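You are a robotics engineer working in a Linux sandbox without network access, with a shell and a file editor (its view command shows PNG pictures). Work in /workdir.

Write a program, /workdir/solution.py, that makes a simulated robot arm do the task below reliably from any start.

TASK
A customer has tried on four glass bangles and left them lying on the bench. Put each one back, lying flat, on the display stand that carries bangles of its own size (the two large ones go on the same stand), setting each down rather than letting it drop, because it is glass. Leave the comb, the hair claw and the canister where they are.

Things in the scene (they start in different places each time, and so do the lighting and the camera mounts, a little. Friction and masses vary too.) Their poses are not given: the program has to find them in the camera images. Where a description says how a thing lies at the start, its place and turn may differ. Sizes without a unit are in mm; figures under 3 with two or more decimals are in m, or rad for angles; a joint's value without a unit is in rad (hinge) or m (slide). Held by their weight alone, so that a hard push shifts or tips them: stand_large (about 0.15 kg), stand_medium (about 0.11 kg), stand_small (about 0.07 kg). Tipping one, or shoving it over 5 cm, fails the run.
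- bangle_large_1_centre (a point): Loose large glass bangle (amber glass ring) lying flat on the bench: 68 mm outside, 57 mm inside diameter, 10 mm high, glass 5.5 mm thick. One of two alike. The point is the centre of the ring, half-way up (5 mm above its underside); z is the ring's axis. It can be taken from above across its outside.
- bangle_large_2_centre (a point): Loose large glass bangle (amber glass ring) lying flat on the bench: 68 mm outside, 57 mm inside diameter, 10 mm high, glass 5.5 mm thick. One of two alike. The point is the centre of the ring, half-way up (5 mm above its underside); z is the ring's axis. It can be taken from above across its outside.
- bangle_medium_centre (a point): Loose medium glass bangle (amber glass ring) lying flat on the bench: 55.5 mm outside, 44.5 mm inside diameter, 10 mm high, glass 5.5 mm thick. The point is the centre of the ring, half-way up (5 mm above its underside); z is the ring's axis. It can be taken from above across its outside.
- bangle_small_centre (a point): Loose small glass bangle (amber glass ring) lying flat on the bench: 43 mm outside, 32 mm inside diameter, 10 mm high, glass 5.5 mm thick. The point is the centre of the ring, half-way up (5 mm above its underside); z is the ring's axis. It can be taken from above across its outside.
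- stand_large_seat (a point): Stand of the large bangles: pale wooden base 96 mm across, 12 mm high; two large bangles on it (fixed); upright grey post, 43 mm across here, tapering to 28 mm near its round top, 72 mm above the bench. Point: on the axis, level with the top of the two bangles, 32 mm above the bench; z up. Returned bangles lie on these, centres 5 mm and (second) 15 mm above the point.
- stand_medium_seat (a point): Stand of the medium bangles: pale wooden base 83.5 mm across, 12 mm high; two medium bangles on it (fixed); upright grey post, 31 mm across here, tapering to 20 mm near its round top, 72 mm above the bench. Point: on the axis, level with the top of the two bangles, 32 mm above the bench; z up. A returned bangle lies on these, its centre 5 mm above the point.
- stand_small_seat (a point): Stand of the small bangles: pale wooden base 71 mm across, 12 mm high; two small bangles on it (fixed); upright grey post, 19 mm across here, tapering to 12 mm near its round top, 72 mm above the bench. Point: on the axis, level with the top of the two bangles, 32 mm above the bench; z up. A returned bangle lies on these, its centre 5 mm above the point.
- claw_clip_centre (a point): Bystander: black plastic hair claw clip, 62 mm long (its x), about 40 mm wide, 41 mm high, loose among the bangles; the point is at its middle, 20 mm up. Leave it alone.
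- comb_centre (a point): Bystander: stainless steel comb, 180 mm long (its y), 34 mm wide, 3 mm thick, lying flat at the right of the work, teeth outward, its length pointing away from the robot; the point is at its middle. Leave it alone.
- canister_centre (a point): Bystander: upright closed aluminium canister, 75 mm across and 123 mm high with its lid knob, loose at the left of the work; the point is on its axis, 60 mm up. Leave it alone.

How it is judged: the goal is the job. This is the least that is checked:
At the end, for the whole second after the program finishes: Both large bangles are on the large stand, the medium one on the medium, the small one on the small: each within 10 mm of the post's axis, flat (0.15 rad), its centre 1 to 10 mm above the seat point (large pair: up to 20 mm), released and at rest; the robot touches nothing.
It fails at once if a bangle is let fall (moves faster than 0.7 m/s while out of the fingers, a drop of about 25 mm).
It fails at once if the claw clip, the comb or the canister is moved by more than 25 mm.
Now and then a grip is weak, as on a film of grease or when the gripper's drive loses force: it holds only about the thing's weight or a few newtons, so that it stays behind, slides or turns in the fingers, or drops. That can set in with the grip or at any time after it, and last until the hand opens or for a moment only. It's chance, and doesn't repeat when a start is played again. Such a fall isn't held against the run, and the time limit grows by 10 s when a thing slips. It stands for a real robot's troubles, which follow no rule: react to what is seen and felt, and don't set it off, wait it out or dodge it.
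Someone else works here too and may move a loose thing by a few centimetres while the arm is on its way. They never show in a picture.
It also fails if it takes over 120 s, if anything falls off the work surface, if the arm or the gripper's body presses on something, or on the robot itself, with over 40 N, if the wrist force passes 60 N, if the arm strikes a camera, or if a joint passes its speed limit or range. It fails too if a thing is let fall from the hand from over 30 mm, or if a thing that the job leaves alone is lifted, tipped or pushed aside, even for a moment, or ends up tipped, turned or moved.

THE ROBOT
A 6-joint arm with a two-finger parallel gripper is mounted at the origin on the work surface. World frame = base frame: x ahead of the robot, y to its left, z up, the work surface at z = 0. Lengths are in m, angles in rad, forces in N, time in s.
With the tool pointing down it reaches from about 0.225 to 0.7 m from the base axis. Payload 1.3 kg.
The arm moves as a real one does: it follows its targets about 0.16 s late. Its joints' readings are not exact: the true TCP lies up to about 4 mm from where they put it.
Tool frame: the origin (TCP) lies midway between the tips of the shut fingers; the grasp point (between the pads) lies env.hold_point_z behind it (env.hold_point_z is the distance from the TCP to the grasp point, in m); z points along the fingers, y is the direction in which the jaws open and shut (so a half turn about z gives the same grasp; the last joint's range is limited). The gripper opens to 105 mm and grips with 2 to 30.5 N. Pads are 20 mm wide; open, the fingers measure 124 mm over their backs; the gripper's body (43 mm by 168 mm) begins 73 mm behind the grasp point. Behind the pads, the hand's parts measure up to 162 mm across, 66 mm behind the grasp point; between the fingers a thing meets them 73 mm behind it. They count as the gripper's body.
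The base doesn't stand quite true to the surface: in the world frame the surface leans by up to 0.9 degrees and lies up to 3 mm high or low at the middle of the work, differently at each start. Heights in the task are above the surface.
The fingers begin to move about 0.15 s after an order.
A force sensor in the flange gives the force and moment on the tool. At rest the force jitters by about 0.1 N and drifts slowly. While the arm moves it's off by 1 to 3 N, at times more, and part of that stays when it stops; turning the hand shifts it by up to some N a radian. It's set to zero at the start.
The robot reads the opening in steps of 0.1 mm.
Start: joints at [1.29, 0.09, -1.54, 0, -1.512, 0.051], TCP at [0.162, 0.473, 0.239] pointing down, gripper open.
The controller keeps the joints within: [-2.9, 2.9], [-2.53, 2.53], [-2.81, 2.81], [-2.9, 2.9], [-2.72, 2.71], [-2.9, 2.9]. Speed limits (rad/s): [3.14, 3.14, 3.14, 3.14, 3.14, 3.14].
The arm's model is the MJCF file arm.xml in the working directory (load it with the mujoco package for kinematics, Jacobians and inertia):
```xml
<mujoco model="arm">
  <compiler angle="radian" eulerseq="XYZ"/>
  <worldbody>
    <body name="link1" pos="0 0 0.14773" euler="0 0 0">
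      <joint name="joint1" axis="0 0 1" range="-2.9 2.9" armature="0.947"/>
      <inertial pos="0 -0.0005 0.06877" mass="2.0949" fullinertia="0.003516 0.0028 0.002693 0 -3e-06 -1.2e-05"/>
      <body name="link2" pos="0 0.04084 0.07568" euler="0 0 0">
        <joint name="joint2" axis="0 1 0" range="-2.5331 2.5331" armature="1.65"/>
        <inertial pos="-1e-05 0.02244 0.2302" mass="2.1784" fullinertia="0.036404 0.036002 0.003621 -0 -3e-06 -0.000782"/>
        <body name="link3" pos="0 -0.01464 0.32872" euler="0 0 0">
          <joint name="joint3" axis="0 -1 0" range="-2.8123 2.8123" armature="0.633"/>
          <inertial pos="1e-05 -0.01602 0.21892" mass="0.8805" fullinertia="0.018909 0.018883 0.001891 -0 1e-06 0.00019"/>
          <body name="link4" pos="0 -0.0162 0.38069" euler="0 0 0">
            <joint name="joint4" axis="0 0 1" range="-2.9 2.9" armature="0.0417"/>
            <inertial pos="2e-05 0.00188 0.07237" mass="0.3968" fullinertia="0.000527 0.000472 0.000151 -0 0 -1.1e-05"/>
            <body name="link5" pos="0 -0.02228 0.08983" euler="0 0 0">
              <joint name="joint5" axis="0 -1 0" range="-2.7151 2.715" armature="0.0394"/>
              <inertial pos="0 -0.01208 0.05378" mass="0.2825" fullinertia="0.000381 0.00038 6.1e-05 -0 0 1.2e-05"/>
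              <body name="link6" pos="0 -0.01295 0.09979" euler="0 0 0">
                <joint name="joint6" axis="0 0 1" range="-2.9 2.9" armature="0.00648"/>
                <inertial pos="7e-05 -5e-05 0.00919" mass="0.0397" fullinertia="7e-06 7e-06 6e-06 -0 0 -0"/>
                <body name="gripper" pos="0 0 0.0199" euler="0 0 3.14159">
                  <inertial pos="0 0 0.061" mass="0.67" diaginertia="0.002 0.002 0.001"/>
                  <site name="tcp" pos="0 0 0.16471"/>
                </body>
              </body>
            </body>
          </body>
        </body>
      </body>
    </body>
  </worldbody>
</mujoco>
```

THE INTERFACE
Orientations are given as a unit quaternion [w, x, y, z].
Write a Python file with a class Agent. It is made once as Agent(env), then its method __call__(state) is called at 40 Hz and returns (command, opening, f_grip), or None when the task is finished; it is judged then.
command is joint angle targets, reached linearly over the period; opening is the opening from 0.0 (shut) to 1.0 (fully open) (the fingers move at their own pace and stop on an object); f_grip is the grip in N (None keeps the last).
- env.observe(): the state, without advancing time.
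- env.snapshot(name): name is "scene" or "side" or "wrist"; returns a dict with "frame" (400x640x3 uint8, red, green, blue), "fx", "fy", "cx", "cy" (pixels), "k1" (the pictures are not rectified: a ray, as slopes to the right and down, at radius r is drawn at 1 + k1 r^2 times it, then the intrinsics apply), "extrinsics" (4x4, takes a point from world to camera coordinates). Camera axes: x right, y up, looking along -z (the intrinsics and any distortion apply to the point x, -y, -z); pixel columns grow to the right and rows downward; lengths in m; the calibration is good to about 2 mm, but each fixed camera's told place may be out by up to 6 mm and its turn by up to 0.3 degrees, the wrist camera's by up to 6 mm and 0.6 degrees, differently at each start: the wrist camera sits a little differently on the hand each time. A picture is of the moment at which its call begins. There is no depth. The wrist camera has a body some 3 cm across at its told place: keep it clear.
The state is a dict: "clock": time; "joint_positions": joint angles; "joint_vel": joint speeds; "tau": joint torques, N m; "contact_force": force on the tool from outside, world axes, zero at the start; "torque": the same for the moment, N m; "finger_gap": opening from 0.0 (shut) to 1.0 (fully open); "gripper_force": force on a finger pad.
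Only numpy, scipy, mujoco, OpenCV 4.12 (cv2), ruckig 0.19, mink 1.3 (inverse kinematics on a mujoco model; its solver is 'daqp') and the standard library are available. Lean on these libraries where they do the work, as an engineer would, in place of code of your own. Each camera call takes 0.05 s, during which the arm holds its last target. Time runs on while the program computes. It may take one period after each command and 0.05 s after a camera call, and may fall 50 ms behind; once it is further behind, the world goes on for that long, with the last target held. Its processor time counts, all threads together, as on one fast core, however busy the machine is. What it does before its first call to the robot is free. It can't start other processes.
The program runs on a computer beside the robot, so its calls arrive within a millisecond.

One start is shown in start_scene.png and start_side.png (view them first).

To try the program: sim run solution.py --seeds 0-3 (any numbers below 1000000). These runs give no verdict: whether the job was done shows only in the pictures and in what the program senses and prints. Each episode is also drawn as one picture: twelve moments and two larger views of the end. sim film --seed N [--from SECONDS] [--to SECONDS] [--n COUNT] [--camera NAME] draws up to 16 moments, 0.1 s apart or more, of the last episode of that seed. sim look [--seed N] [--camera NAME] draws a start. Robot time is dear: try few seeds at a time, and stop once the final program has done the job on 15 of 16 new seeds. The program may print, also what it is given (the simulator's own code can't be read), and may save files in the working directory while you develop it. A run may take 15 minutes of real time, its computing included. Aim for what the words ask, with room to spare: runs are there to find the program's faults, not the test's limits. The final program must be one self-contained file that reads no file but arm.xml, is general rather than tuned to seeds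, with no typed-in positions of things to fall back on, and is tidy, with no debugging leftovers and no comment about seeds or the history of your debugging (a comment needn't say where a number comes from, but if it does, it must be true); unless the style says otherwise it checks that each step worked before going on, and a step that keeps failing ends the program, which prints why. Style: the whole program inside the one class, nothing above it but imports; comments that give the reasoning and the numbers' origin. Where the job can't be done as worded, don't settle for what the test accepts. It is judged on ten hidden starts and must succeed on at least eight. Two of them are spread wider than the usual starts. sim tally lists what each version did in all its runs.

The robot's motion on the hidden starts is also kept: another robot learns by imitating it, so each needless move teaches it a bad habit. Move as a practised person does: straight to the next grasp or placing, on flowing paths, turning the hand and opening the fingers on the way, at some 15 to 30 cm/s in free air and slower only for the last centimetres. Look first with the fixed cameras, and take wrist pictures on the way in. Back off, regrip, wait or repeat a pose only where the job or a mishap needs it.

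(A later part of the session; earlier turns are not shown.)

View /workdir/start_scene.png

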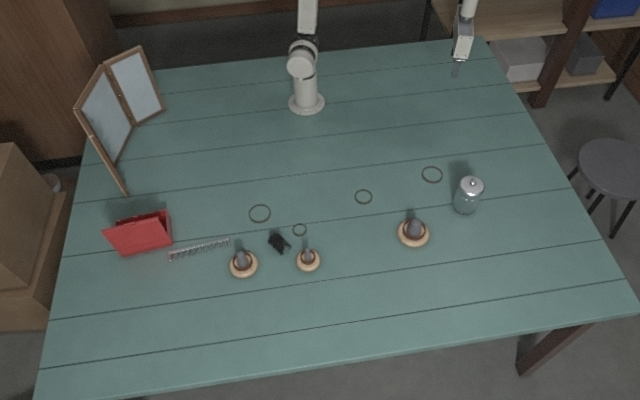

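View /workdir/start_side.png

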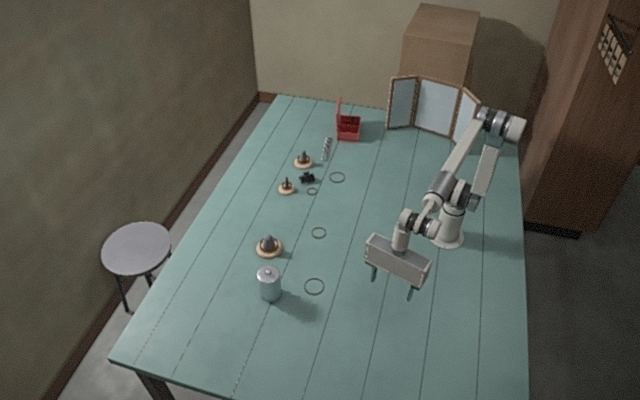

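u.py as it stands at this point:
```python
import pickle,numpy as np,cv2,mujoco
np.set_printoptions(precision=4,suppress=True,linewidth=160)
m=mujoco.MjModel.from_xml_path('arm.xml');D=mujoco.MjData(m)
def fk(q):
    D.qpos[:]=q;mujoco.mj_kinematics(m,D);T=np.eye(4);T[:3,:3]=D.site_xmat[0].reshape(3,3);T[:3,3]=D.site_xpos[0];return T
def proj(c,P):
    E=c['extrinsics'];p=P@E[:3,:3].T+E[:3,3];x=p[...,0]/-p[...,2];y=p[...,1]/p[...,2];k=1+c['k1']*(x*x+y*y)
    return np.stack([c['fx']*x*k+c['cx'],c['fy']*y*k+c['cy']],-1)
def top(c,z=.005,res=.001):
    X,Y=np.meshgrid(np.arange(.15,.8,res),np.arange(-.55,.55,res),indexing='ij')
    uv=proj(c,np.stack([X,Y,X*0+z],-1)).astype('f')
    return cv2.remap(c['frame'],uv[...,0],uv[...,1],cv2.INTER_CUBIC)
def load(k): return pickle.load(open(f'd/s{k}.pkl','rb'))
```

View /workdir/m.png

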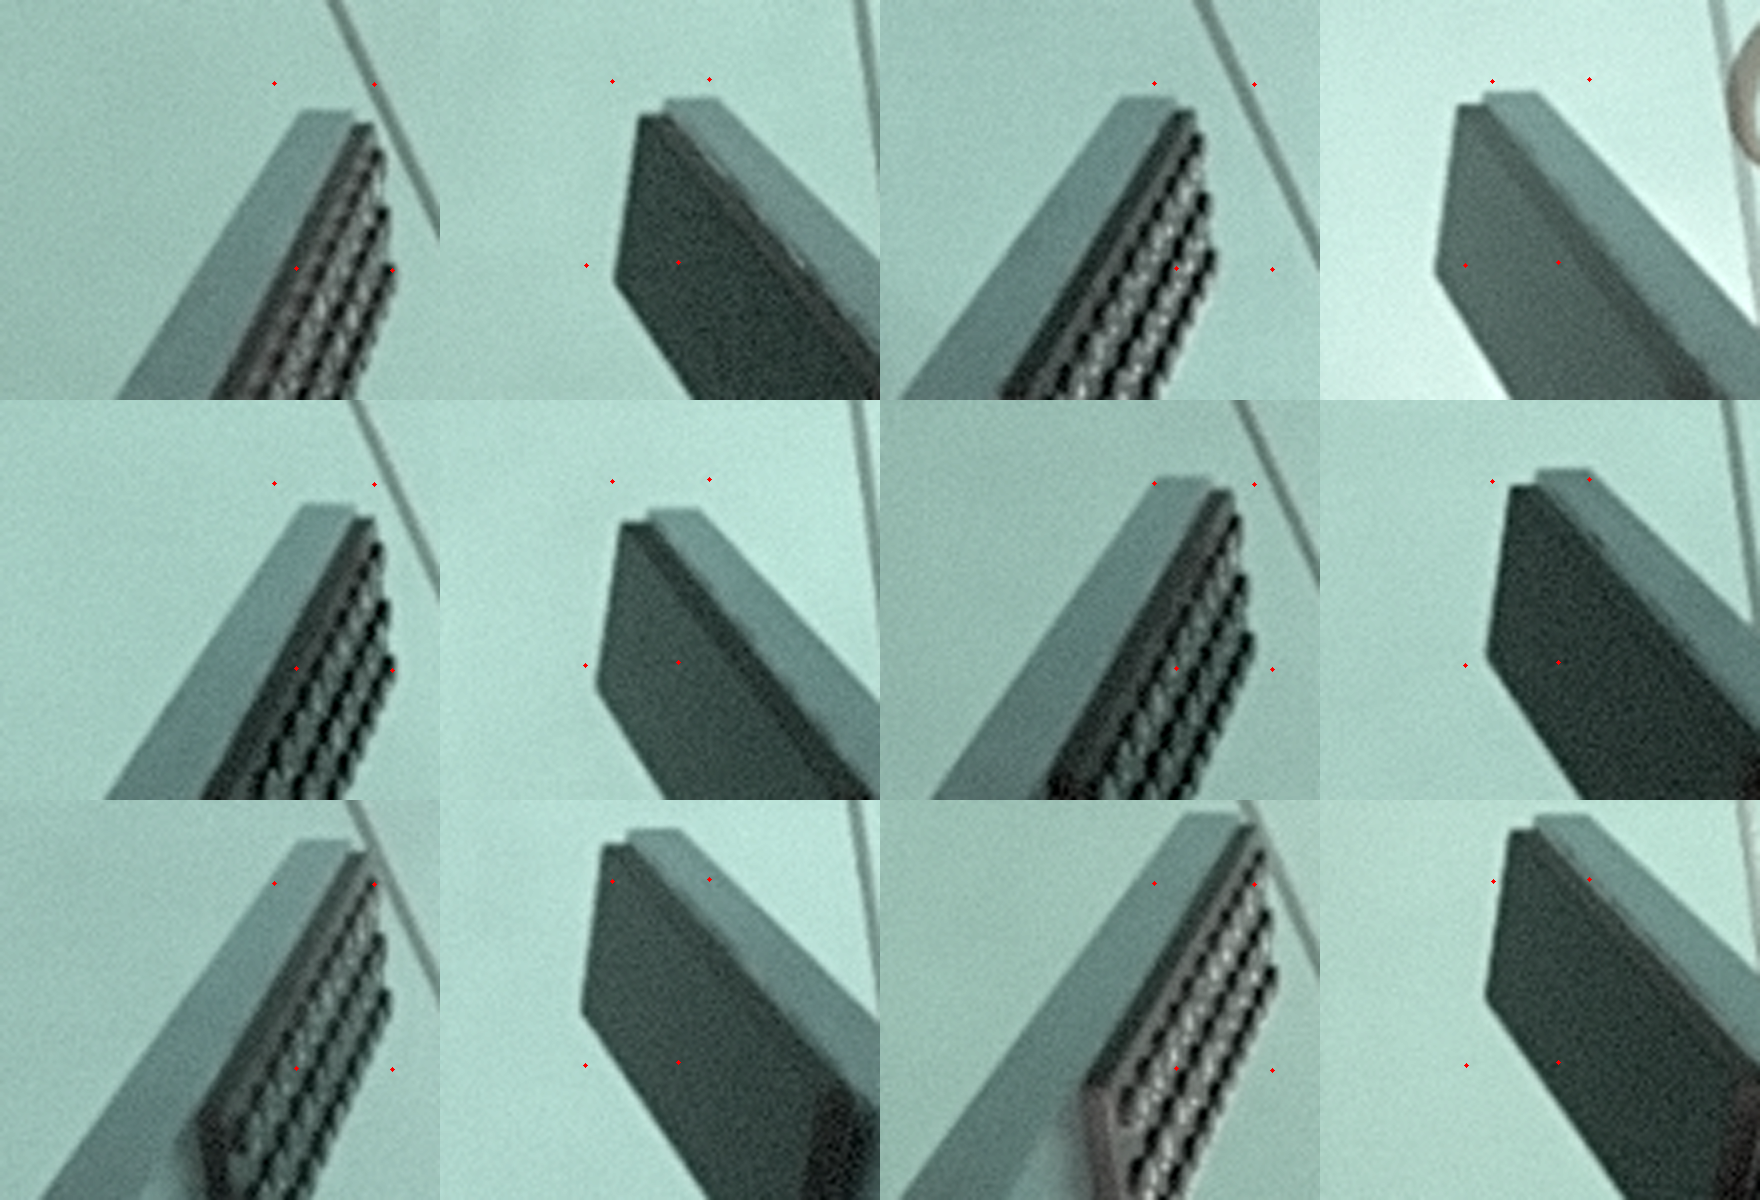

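```bash
cd /workdir; cat > det.py <<'E'
from u import *
import time
cv2.setNumThreads(1)
RES=.002
X,Y=np.meshgrid(np.arange(.1,.85,RES),np.arange(-.7,.7,RES),indexing='ij')
def tv(c,z):
    uv=proj(c,np.stack([X,Y,X*0+z],-1)).astype('f')
    return np.log(cv2.remap(c['frame'],uv[...,0],uv[...,1],cv2.INTER_CUBIC,borderMode=cv2.BORDER_REPLICATE).astype('f')+4)
def shift(im,r,a):
    return cv2.warpAffine(im,np.float32([[1,0,r*np.sin(a)/RES],[0,1,r*np.cos(a)/RES]]),im.shape[::-1],flags=cv2.INTER_LINEAR|cv2.WARP_INVERSE_MAP,borderMode=cv2.BORDER_REPLICATE)
A=np.arange(16)*np.pi/8+.2
def ringscore(L,r):
    g=cv2.GaussianBlur(L[...,1],(0,0),.6)
    return sum(np.clip((np.minimum(shift(g,r-.008,a),shift(g,r+.008,a))-shift(g,r,a))/.12,-.5,1) for a in A)/len(A)
def standscore(L,r):
    w=np.clip((L[...,0]-L[...,1]+.05)/.2,0,1)*np.clip((L[...,1]-L[...,0]+.6)/.2,0,1)
    return sum(shift(w,r-.004,a)-shift(w,r+.005,a) for a in A)/len(A)
def peaks(s,n):
    s=s.copy();o=[]
    for _ in range(n):
        i,j=np.unravel_index(s.argmax(),s.shape);o.append((round(X[i,j],3).item(),round(Y[i,j],3).item(),round(float(s[i,j]),2)));cv2.circle(s,(j,i),15,0,-1)
    return o
if __name__=='__main__':
  for k in range(12):
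    d=load(k);print(k)
    for n in('scene','side'):
        t=time.time();L=tv(d[n],.005);L2=tv(d[n],.008)
        print(' R',*[peaks(ringscore(L,r),m) for r,m in((.03125,3),(.025,2),(.01875,2))])
        print(' S',*[peaks(standscore(L2,r),2) for r in(.048,.04175,.0355)],round(time.time()-t,2))
E
python det.py
```

```text
0
 R [(0.496, 0.034, 1.0), (0.578, 0.122, 1.0), (0.596, 0.242, 0.53)] [(0.556, -0.222, 1.0), (0.67, -0.174, 0.8)] [(0.522, -0.13, 1.0), (0.684, 0.0, 0.79)]
 S [(0.61, 0.236, 0.52), (0.452, -0.546, 0.35)] [(0.684, -0.172, 0.55), (0.608, 0.236, 0.41)] [(0.696, -0.002, 0.54), (0.68, -0.17, 0.47)] 0.55
 R [(0.502, 0.034, 1.0), (0.584, 0.12, 1.0), (0.622, 0.216, 0.47)] [(0.562, -0.214, 0.95), (0.496, -0.654, 0.62)] [(0.528, -0.124, 0.99), (0.474, 0.294, 0.6)]
 S [(0.614, 0.238, 0.58), (0.69, -0.154, 0.26)] [(0.61, 0.24, 0.48), (0.684, -0.158, 0.48)] [(0.696, 0.008, 0.55), (0.678, -0.156, 0.47)] 0.5
1
 R [(0.404, -0.362, 1.0), (0.538, 0.08, 1.0), (0.678, 0.024, 0.81)] [(0.366, 0.292, 1.0), (0.682, 0.014, 0.56)] [(0.5, -0.052, 1.0), (0.504, 0.238, 0.76)]
 S [(0.692, 0.018, 0.58), (0.524, -0.612, 0.4)] [(0.598, -0.17, 0.57), (0.528, -0.616, 0.47)] [(0.522, 0.23, 0.59), (0.596, -0.166, 0.47)] 0.47
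 R [(0.532, 0.078, 1.0), (0.398, -0.368, 1.0), (0.51, 0.236, 0.55)] [(0.362, 0.288, 1.0), (0.532, -0.658, 0.6)] [(0.492, -0.054, 1.0), (0.53, -0.618, 0.6)]
 S [(0.504, -0.664, 0.42), (0.678, 0.024, 0.39)] [(0.676, 0.032, 0.37), (0.498, -0.652, 0.35)] [(0.512, -0.65, 0.56), (0.51, 0.234, 0.5)] 0.55
2
 R [(0.384, -0.194, 1.0), (0.508, 0.16, 1.0), (0.624, 0.212, 0.83)] [(0.468, 0.012, 1.0), (0.522, -0.242, 0.81)] [(0.404, 0.262, 1.0), (0.63, 0.088, 0.85)]
 S [(0.64, 0.204, 0.64), (0.538, -0.248, 0.28)] [(0.54, -0.238, 0.6), (0.634, 0.206, 0.43)] [(0.644, 0.086, 0.65), (0.536, -0.242, 0.47)] 0.5
 R [(0.522, 0.16, 1.0), (0.394, -0.188, 0.99), (0.658, 0.188, 0.56)] [(0.48, 0.014, 1.0), (0.548, -0.258, 0.59)] [(0.418, 0.26, 1.0), (0.134, 0.018, 0.61)]
 S [(0.65, 0.208, 0.5), (0.514, -0.46, 0.26)] [(0.544, -0.228, 0.45), (0.646, 0.212, 0.41)] [(0.652, 0.092, 0.57), (0.54, -0.224, 0.41)] 0.54
3
 R [(0.448, -0.342, 1.0), (0.486, 0.088, 1.0), (0.702, -0.056, 0.78)] [(0.484, 0.302, 1.0), (0.638, -0.212, 0.73)] [(0.522, 0.2, 1.0), (0.62, 0.242, 0.84)]
 S [(0.716, -0.058, 0.59), (0.542, -0.572, 0.27)] [(0.654, -0.21, 0.57), (0.71, -0.058, 0.49)] [(0.636, 0.234, 0.56), (0.65, -0.212, 0.5)] 0.49
 R [(0.486, 0.084, 1.0), (0.442, -0.348, 0.98), (0.724, -0.092, 0.44)] [(0.484, 0.3, 1.0), (0.136, -0.042, 0.51)] [(0.52, 0.196, 0.99), (0.142, -0.036, 0.57)]
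 S [(0.712, -0.064, 0.39), (0.56, -0.568, 0.3)] [(0.71, -0.058, 0.37), (0.648, -0.214, 0.36)] [(0.632, 0.234, 0.47), (0.646, -0.208, 0.39)] 0.52
4
 R [(0.392, 0.214, 1.0), (0.562, -0.036, 1.0), (0.588, 0.258, 0.68)] [(0.49, 0.108, 1.0), (0.522, -0.326, 0.72)] [(0.366, -0.214, 1.0), (0.668, 0.008, 0.74)]
 S [(0.602, 0.25, 0.58), (0.44, -0.592, 0.34)] [(0.538, -0.322, 0.59), (0.598, 0.25, 0.41)] [(0.682, 0.006, 0.58), (0.532, -0.322, 0.41)] 0.5
 R [(0.404, 0.214, 1.0), (0.57, -0.032, 0.95), (0.612, 0.24, 0.48)] [(0.502, 0.108, 0.98), (0.62, 0.246, 0.48)] [(0.38, -0.208, 1.0), (0.556, -0.332, 0.57)]
 S [(0.606, 0.258, 0.41), (0.48, -0.568, 0.34)] [(0.606, 0.262, 0.42), (0.508, -0.548, 0.38)] [(0.684, 0.014, 0.4), (0.472, -0.558, 0.38)] 0.53
5
 R [(0.488, 0.248, 1.0), (0.504, -0.22, 1.0), (0.55, 0.156, 0.77)] [(0.502, -0.35, 1.0), (0.634, 0.002, 0.69)] [(0.526, 0.058, 1.0), (0.632, -0.274, 0.6)]
 S [(0.566, 0.15, 0.53), (0.534, -0.6, 0.33)] [(0.648, -0.002, 0.51), (0.564, 0.154, 0.43)] [(0.648, -0.268, 0.54), (0.644, 0.0, 0.48)] 0.54
 R [(0.502, -0.21, 1.0), (0.496, 0.25, 0.95), (0.586, -0.656, 0.43)] [(0.502, -0.336, 0.89), (0.564, 0.14, 0.46)] [(0.53, 0.064, 1.0), (0.644, -0.014, 0.58)]
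 S [(0.566, 0.158, 0.4), (0.55, -0.558, 0.24)] [(0.564, 0.164, 0.38), (0.646, 0.01, 0.37)] [(0.642, 0.014, 0.39), (0.584, -0.562, 0.36)] 0.53
6
 R [(0.424, -0.072, 1.0), (0.436, 0.342, 1.0), (0.668, 0.054, 0.73)] [(0.45, 0.084, 1.0), (0.59, -0.104, 0.67)] [(0.53, -0.002, 1.0), (0.66, 0.234, 0.51)]
 S [(0.682, 0.052, 0.58), (0.622, -0.482, 0.31)] [(0.604, -0.104, 0.57), (0.682, 0.048, 0.46)] [(0.674, 0.228, 0.56), (0.602, -0.106, 0.46)] 0.53
 R [(0.426, -0.076, 1.0), (0.44, 0.338, 1.0), (0.69, 0.03, 0.55)] [(0.452, 0.082, 1.0), (0.692, 0.04, 0.61)] [(0.532, -0.006, 1.0), (0.682, 0.21, 0.81)]
 S [(0.68, 0.054, 0.53), (0.6, -0.618, 0.29)] [(0.6, -0.1, 0.48), (0.674, 0.054, 0.41)] [(0.672, 0.23, 0.57), (0.6, -0.096, 0.41)] 0.51
7
 R [(0.552, -0.228, 1.0), (0.5, 0.046, 0.99), (0.68, -0.006, 0.69)] [(0.41, 0.086, 1.0), (0.65, 0.16, 0.77)] [(0.462, 0.212, 1.0), (0.652, -0.24, 0.8)]
 S [(0.694, -0.008, 0.65), (0.586, -0.544, 0.33)] [(0.666, 0.156, 0.62), (0.69, -0.008, 0.47)] [(0.666, -0.236, 0.65), (0.66, 0.156, 0.45)] 0.5
 R [(0.51, 0.04, 1.0), (0.564, -0.228, 0.86), (0.712, -0.032, 0.46)] [(0.422, 0.08, 1.0), (0.682, 0.132, 0.52)] [(0.474, 0.204, 1.0), (0.69, 0.14, 0.57)]
 S [(0.704, -0.008, 0.4), (0.616, -0.53, 0.25)] [(0.674, 0.154, 0.44), (0.7, -0.004, 0.43)] [(0.67, 0.156, 0.45), (0.672, -0.232, 0.38)] 0.53
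8
 R [(0.396, -0.204, 1.0), (0.446, 0.156, 1.0), (0.58, -0.072, 0.63)] [(0.442, 0.05, 1.0), (0.512, -0.366, 0.72)] [(0.466, -0.062, 1.0), (0.54, 0.106, 0.89)]
 S [(0.596, -0.072, 0.52), (0.498, -0.654, 0.35)] [(0.53, -0.36, 0.54), (0.592, -0.074, 0.43)] [(0.558, 0.102, 0.5), (0.526, -0.362, 0.44)] 0.5
 R [(0.434, 0.148, 1.0), (0.384, -0.214, 0.98), (0.586, -0.102, 0.45)] [(0.43, 0.042, 1.0), (0.594, -0.094, 0.37)] [(0.456, -0.072, 1.0), (0.524, -0.39, 0.43)]
 S [(0.58, -0.076, 0.41), (0.506, -0.558, 0.26)] [(0.516, -0.368, 0.36), (0.576, -0.072, 0.33)] [(0.54, 0.1, 0.46), (0.512, -0.362, 0.34)] 0.48
9
 R [(0.47, 0.024, 1.0), (0.56, 0.2, 1.0), (0.646, -0.114, 0.8)] [(0.438, 0.29, 1.0), (0.554, 0.32, 0.77)] [(0.544, -0.346, 1.0), (0.618, 0.01, 0.86)]
 S [(0.66, -0.114, 0.65), (0.546, -0.544, 0.31)] [(0.57, 0.31, 0.64), (0.656, -0.114, 0.48)] [(0.634, 0.006, 0.67), (0.564, 0.312, 0.44)] 0.49
 R [(0.474, 0.036, 1.0), (0.56, 0.214, 1.0), (0.664, -0.118, 0.49)] [(0.44, 0.298, 1.0), (0.57, 0.31, 0.74)] [(0.55, -0.328, 0.93), (0.146, 0.116, 0.52)]
 S [(0.656, -0.092, 0.36), (0.536, -0.644, 0.34)] [(0.654, -0.088, 0.38), (0.524, -0.518, 0.35)] [(0.63, 0.026, 0.39), (0.564, 0.324, 0.35)] 0.54
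10
 R [(0.408, -0.112, 1.0), (0.538, 0.352, 1.0), (0.542, 0.232, 0.72)] [(0.46, -0.32, 1.0), (0.578, -0.036, 0.72)] [(0.564, 0.108, 1.0), (0.686, -0.156, 0.81)]
 S [(0.558, 0.224, 0.52), (0.644, -0.52, 0.35)] [(0.596, -0.038, 0.51), (0.562, 0.222, 0.4)] [(0.7, -0.154, 0.53), (0.558, -0.608, 0.48)] 0.52
 R [(0.402, -0.106, 1.0), (0.534, 0.352, 1.0), (0.556, 0.212, 0.42)] [(0.456, -0.312, 1.0), (0.146, 0.132, 0.42)] [(0.56, 0.112, 0.97), (0.598, -0.046, 0.46)]
 S [(0.59, -0.616, 0.31), (0.62, -0.492, 0.26)] [(0.552, 0.234, 0.32), (0.614, -0.488, 0.3)] [(0.586, -0.024, 0.32), (0.61, -0.484, 0.3)] 0.53
11
 R [(0.454, -0.062, 1.0), (0.35, -0.236, 1.0), (0.538, -0.344, 0.71)] [(0.452, 0.164, 1.0), (0.662, 0.074, 0.78)] [(0.554, 0.004, 1.0), (0.69, -0.084, 0.81)]
 S [(0.554, -0.34, 0.69), (0.588, -0.556, 0.47)] [(0.678, 0.07, 0.73), (0.546, -0.34, 0.41)] [(0.702, -0.084, 0.74), (0.634, -0.564, 0.49)] 0.52
 R [(0.466, -0.056, 1.0), (0.364, -0.232, 0.94), (0.568, -0.362, 0.59)] [(0.462, 0.172, 1.0), (0.692, 0.056, 0.47)] [(0.566, 0.012, 0.98), (0.718, -0.102, 0.47)]
 S [(0.562, -0.33, 0.36), (0.61, -0.554, 0.29)] [(0.684, 0.08, 0.41), (0.558, -0.326, 0.31)] [(0.71, -0.076, 0.43), (0.682, 0.084, 0.36)] 0.5
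```

```bash
cd /workdir; cat > c1.py <<'E'
import numpy as np, pickle, os, mujoco, mink
class Agent:
    def __init__(s, env):
        s.env=env
        s.m=mujoco.MjModel.from_xml_path('arm.xml');s.c=mink.Configuration(s.m);s.k=mink.Configuration(s.m)
        s.task=mink.FrameTask('tcp','site',1.,.3,lm_damping=1e-6)
        s.f=open('d/c1.pkl','wb');s.g=None;s.o=1.
    def ik(s,p):
        c,n=np.cos(p[3]),np.sin(p[3]);T=np.eye(4);T[:3,:3]=[[c,n,0],[n,-c,0],[0,0,-1]];T[:3,3]=p[:3]
        s.task.set_target(mink.SE3.from_matrix(T))
        for _ in range(3): s.c.integrate_inplace(mink.solve_ik(s.c,[s.task],1.,'daqp',1e-8),1.)
        return s.c.q.copy()
    def fk(s,q):
        s.k.update(q);return s.k.get_transform_frame_to_world('tcp','site').as_matrix()
    def step(s):
        q=s.ik(s.p);pickle.dump(('st',s.st,s.p.copy(),q,s.o),s.f);return q,s.o,10.
    def go(s,p,T,shots=()):
        a=s.p.copy();n=int(T*40)
        for i in range(n):
            u=(i+1)/n;s.p=a+(np.array(p)-a)*(u**3*(10-15*u+6*u*u))
            yield s.step()
            if i in shots:s.shot('mv')
    def wait(s,T):
        for i in range(int(T*40)): yield s.step()
    def shot(s,tag,n='wrist'):
        st=s.env.observe();pickle.dump(('im',tag,st,s.env.snapshot(n)),s.f);s.f.flush()
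    def run(s):
        s.c.update(s.st['joint_positions']);T=s.fk(s.st['joint_positions']);s.p=np.r_[T[:3,3],np.arctan2(T[1,0],T[0,0])]
        s.shot('start')
        x,y=.499,.034
        yield from s.go([x,y,.1,0],2.8,(40,60,70,80,90));yield from s.wait(.5);s.shot('h100')
        s.o=.85
        for yaw in(1.57,-1.57,0):
            yield from s.go([x,y,.04,yaw],2.2);yield from s.wait(.5);s.shot('yaw')
        yield from s.go([x,y,.012,0],.6);yield from s.wait(.5);s.shot('h12')
        f0=s.st['contact_force'][2]
        while s.st['contact_force'][2]-f0<5 and s.p[2]>-.012:
            s.p[2]-=.008/40;yield s.step()
        yield from s.wait(.4);s.shot('touch')
        z=s.fk(s.st['joint_positions'])[2,3]
        yield from s.go([x,y,z+.002,0],.4);yield from s.wait(.4);s.shot('pre')
        s.o=.3;yield from s.wait(1.2);s.shot('held')
        yield from s.go([x,y,.1,0],.9);yield from s.wait(.3);s.shot('lift')
        x,y=.611,.237
        yield from s.go([x,y,.1,.3],1.6,(25,35,45));yield from s.wait(.4);s.shot('over')
        yield from s.go([x,y,.08,.3],.5);yield from s.wait(.4);s.shot('over')
        yield from s.go([x,y,.05,.3],.8);yield from s.wait(.4);s.shot('in')
        f0=s.st['contact_force'][2]
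        while s.st['contact_force'][2]-f0<3 and s.p[2]>.02:
            s.p[2]-=.012/40;yield s.step()
        yield from s.wait(.4);s.shot('seat')
        s.o=.8;yield from s.wait(.8);s.shot('open')
        yield from s.go([x,y,.1,.3],.9,(18,26));yield from s.wait(.3);s.shot('after')
    def __call__(s, st):
        s.st=st
        if s.g is None:s.g=s.run()
        r=next(s.g,None)
        if r is None:s.f.close()
        return r
E
sim run c1.py --seeds 0
cat >> u.py <<'E'
def log(p):
    f=open(p,'rb');o=[]
    while 1:
        try:o.append(pickle.load(f))
        except Exception:return o
def sheet(ims,n=3,fn='m.png'):
    ims=list(ims)
    while len(ims)%n:ims.append(ims[0]*0)
    cv2.imwrite(fn,np.vstack([np.hstack(ims[i:i+n]) for i in range(0,len(ims),n)])[...,::-1])
E
python -c "
from u import *
L=log('d/c1.pkl');I=[l for l in L if l[0]=='im'];print([(i,l[1],round(l[2]['clock'],2)) for i,l in enumerate(I)])
sheet([l[3]['frame'] for l in I[2:14]]);sheet([l[3]['frame'] for l in I[14:]],fn='m2.png')
"; python -c "import matplotlib"
```

View /workdir/m.png

View /workdir/m2.png

```text
seed 0: ran (27.25 s)
  peaks (forces smoothed over 0.04 s; joint_speed as a share of its limit): {'wrist_N': 10.53, 'joint_speed': 0.85}
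seed 0 drawn, picture: /workdir/pics/film_13_0.png
1 run
[(0, 'start', 0.0), (1, 'mv', 1.07), (2, 'mv', 1.62), (3, 'mv', 1.93), (4, 'mv', 2.23), (5, 'mv', 2.52), (6, 'h100', 3.6), (7, 'yaw', 6.35), (8, 'yaw', 9.1), (9, 'yaw', 11.85), (10, 'h12', 13.0), (11, 'touch', 14.47), (12, 'pre', 15.32), (13, 'held', 16.57), (14, 'lift', 17.82), (15, 'mv', 18.52), (16, 'mv', 18.82), (17, 'mv', 19.12), (18, 'over', 20.02), (19, 'over', 20.98), (20, 'in', 22.23), (21, 'seat', 23.7), (22, 'open', 24.55), (23, 'mv', 25.07), (24, 'mv', 25.32), (25, 'after', 25.9)]
Traceback (most recent call last):
  File "<string>", line 1, in <module>
    import matplotlib
ModuleNotFoundError: No module named 'matplotlib'
```

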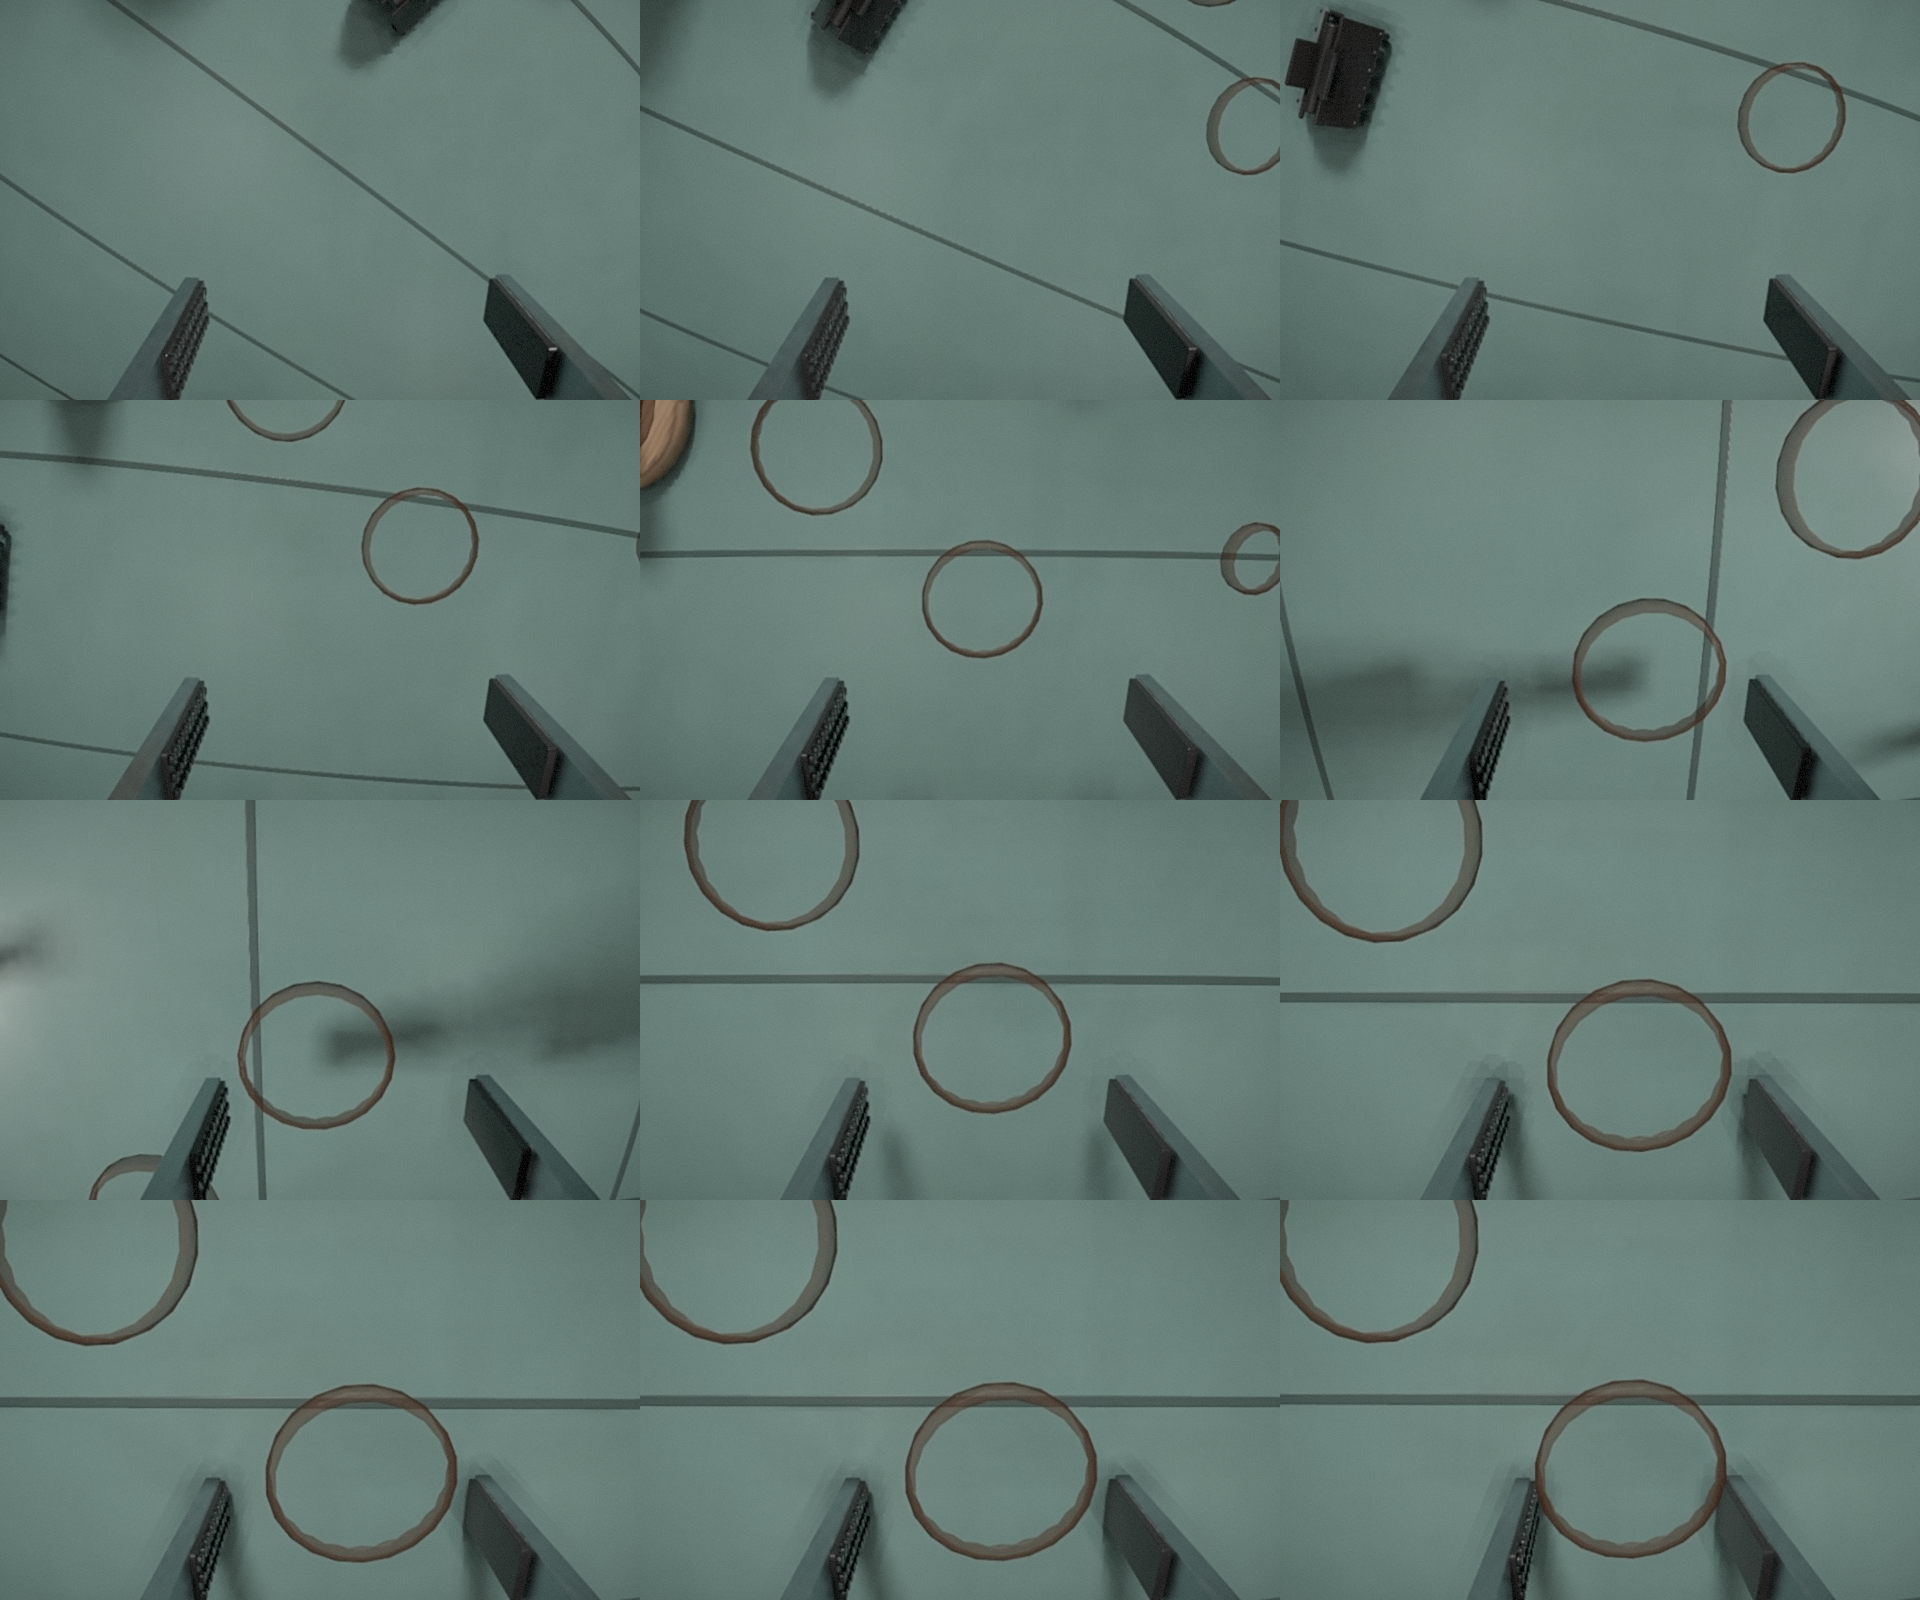

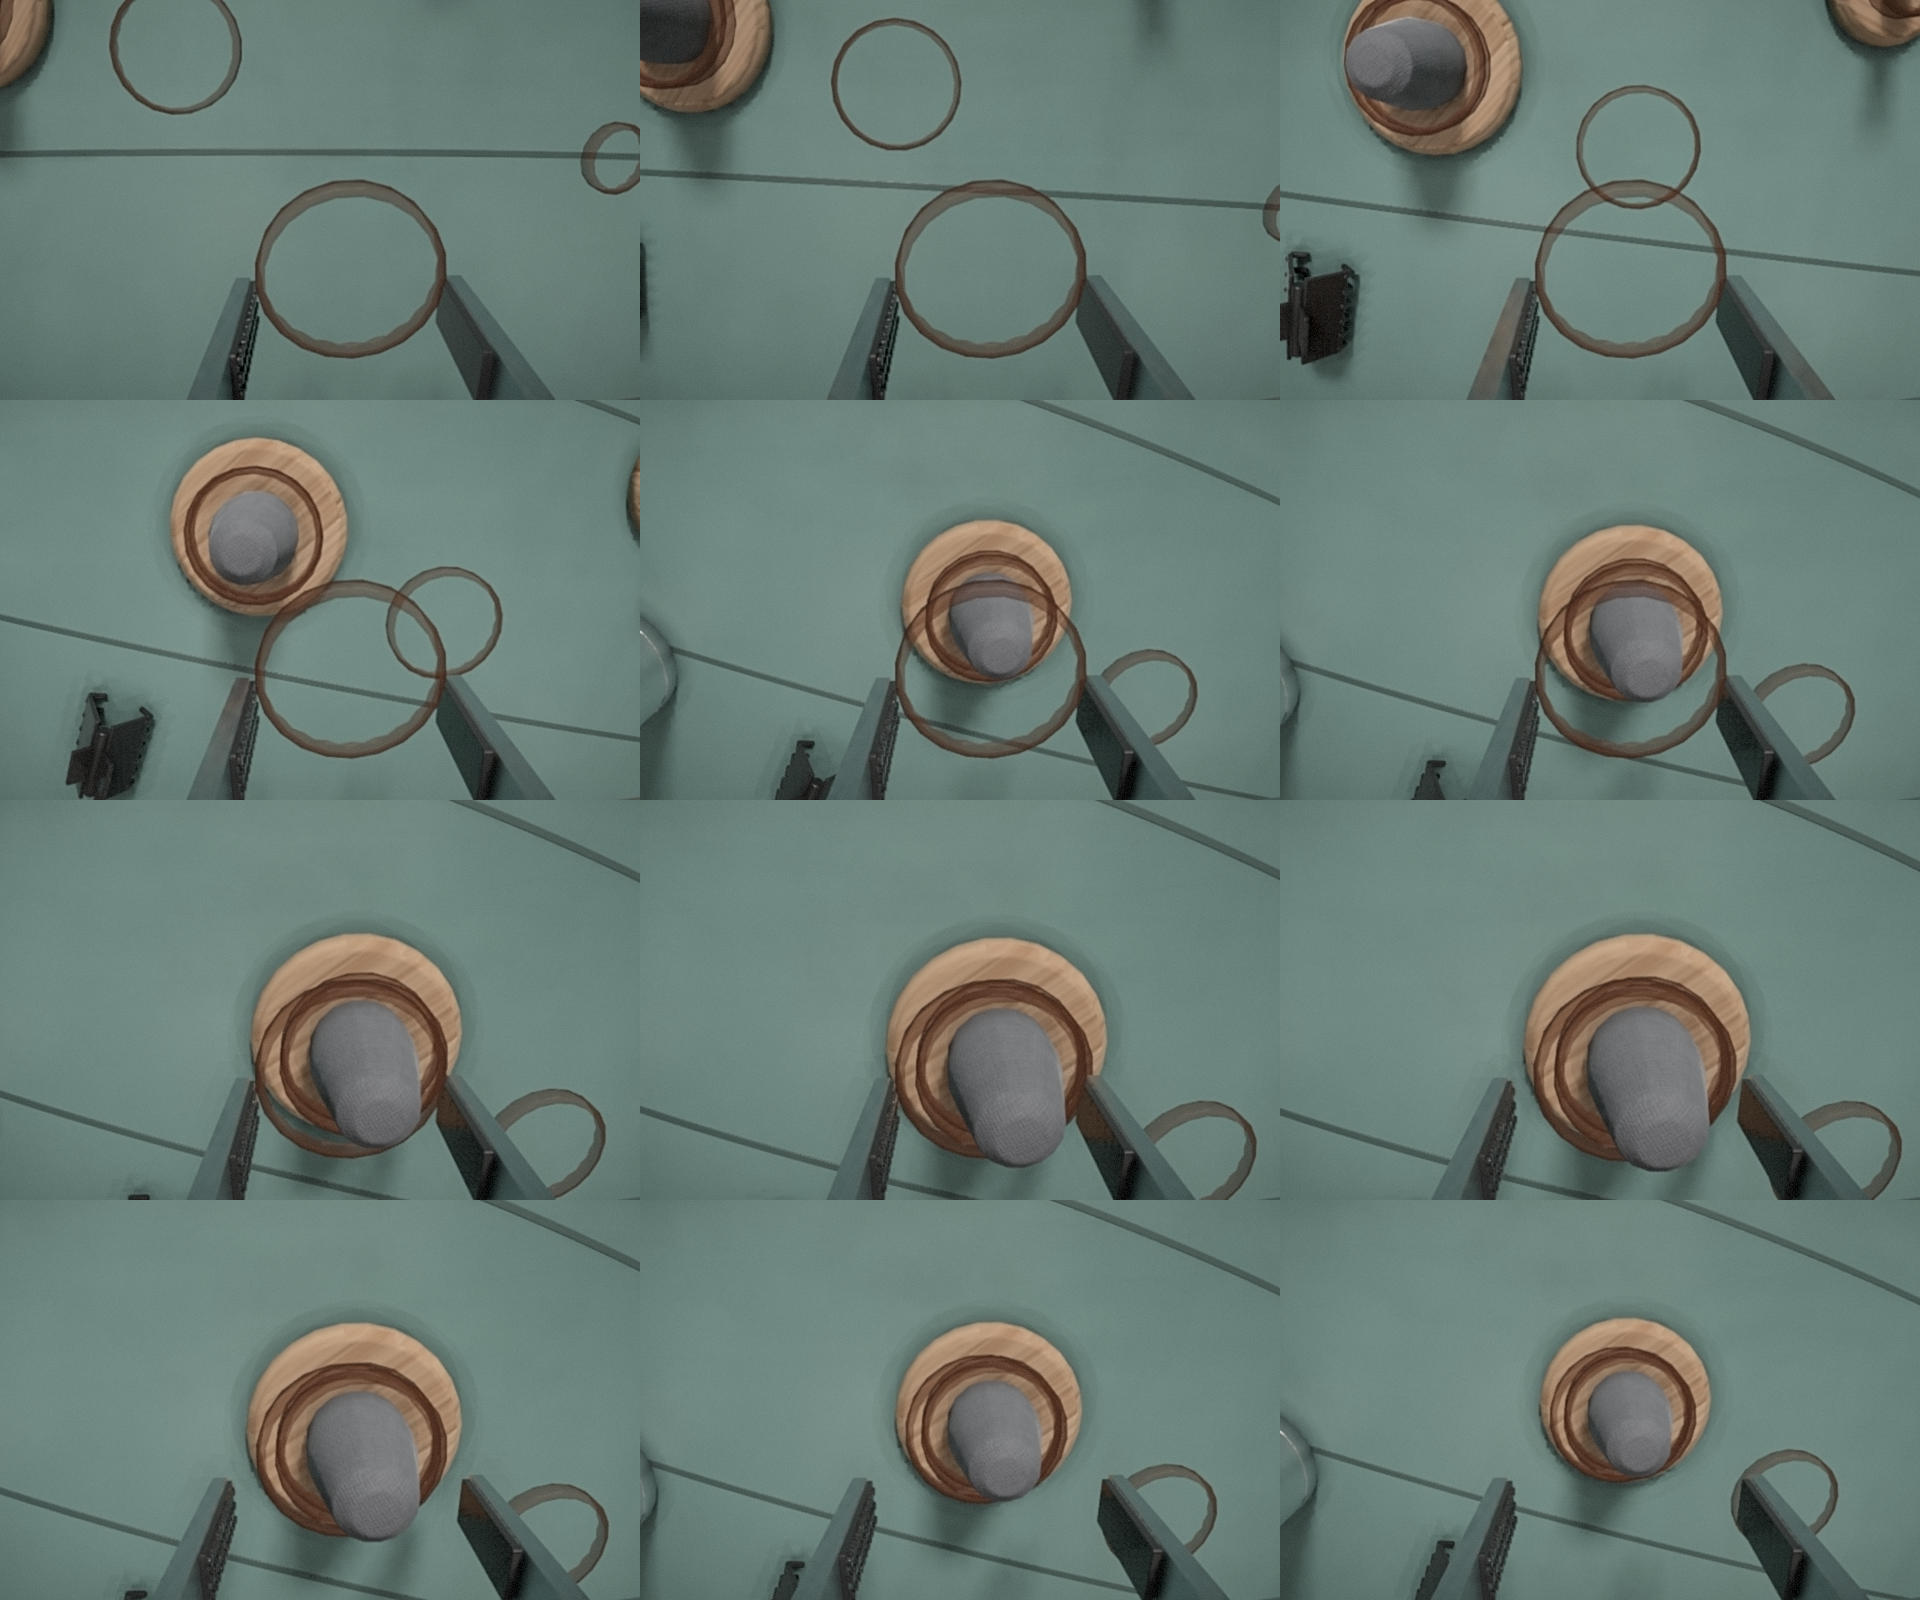

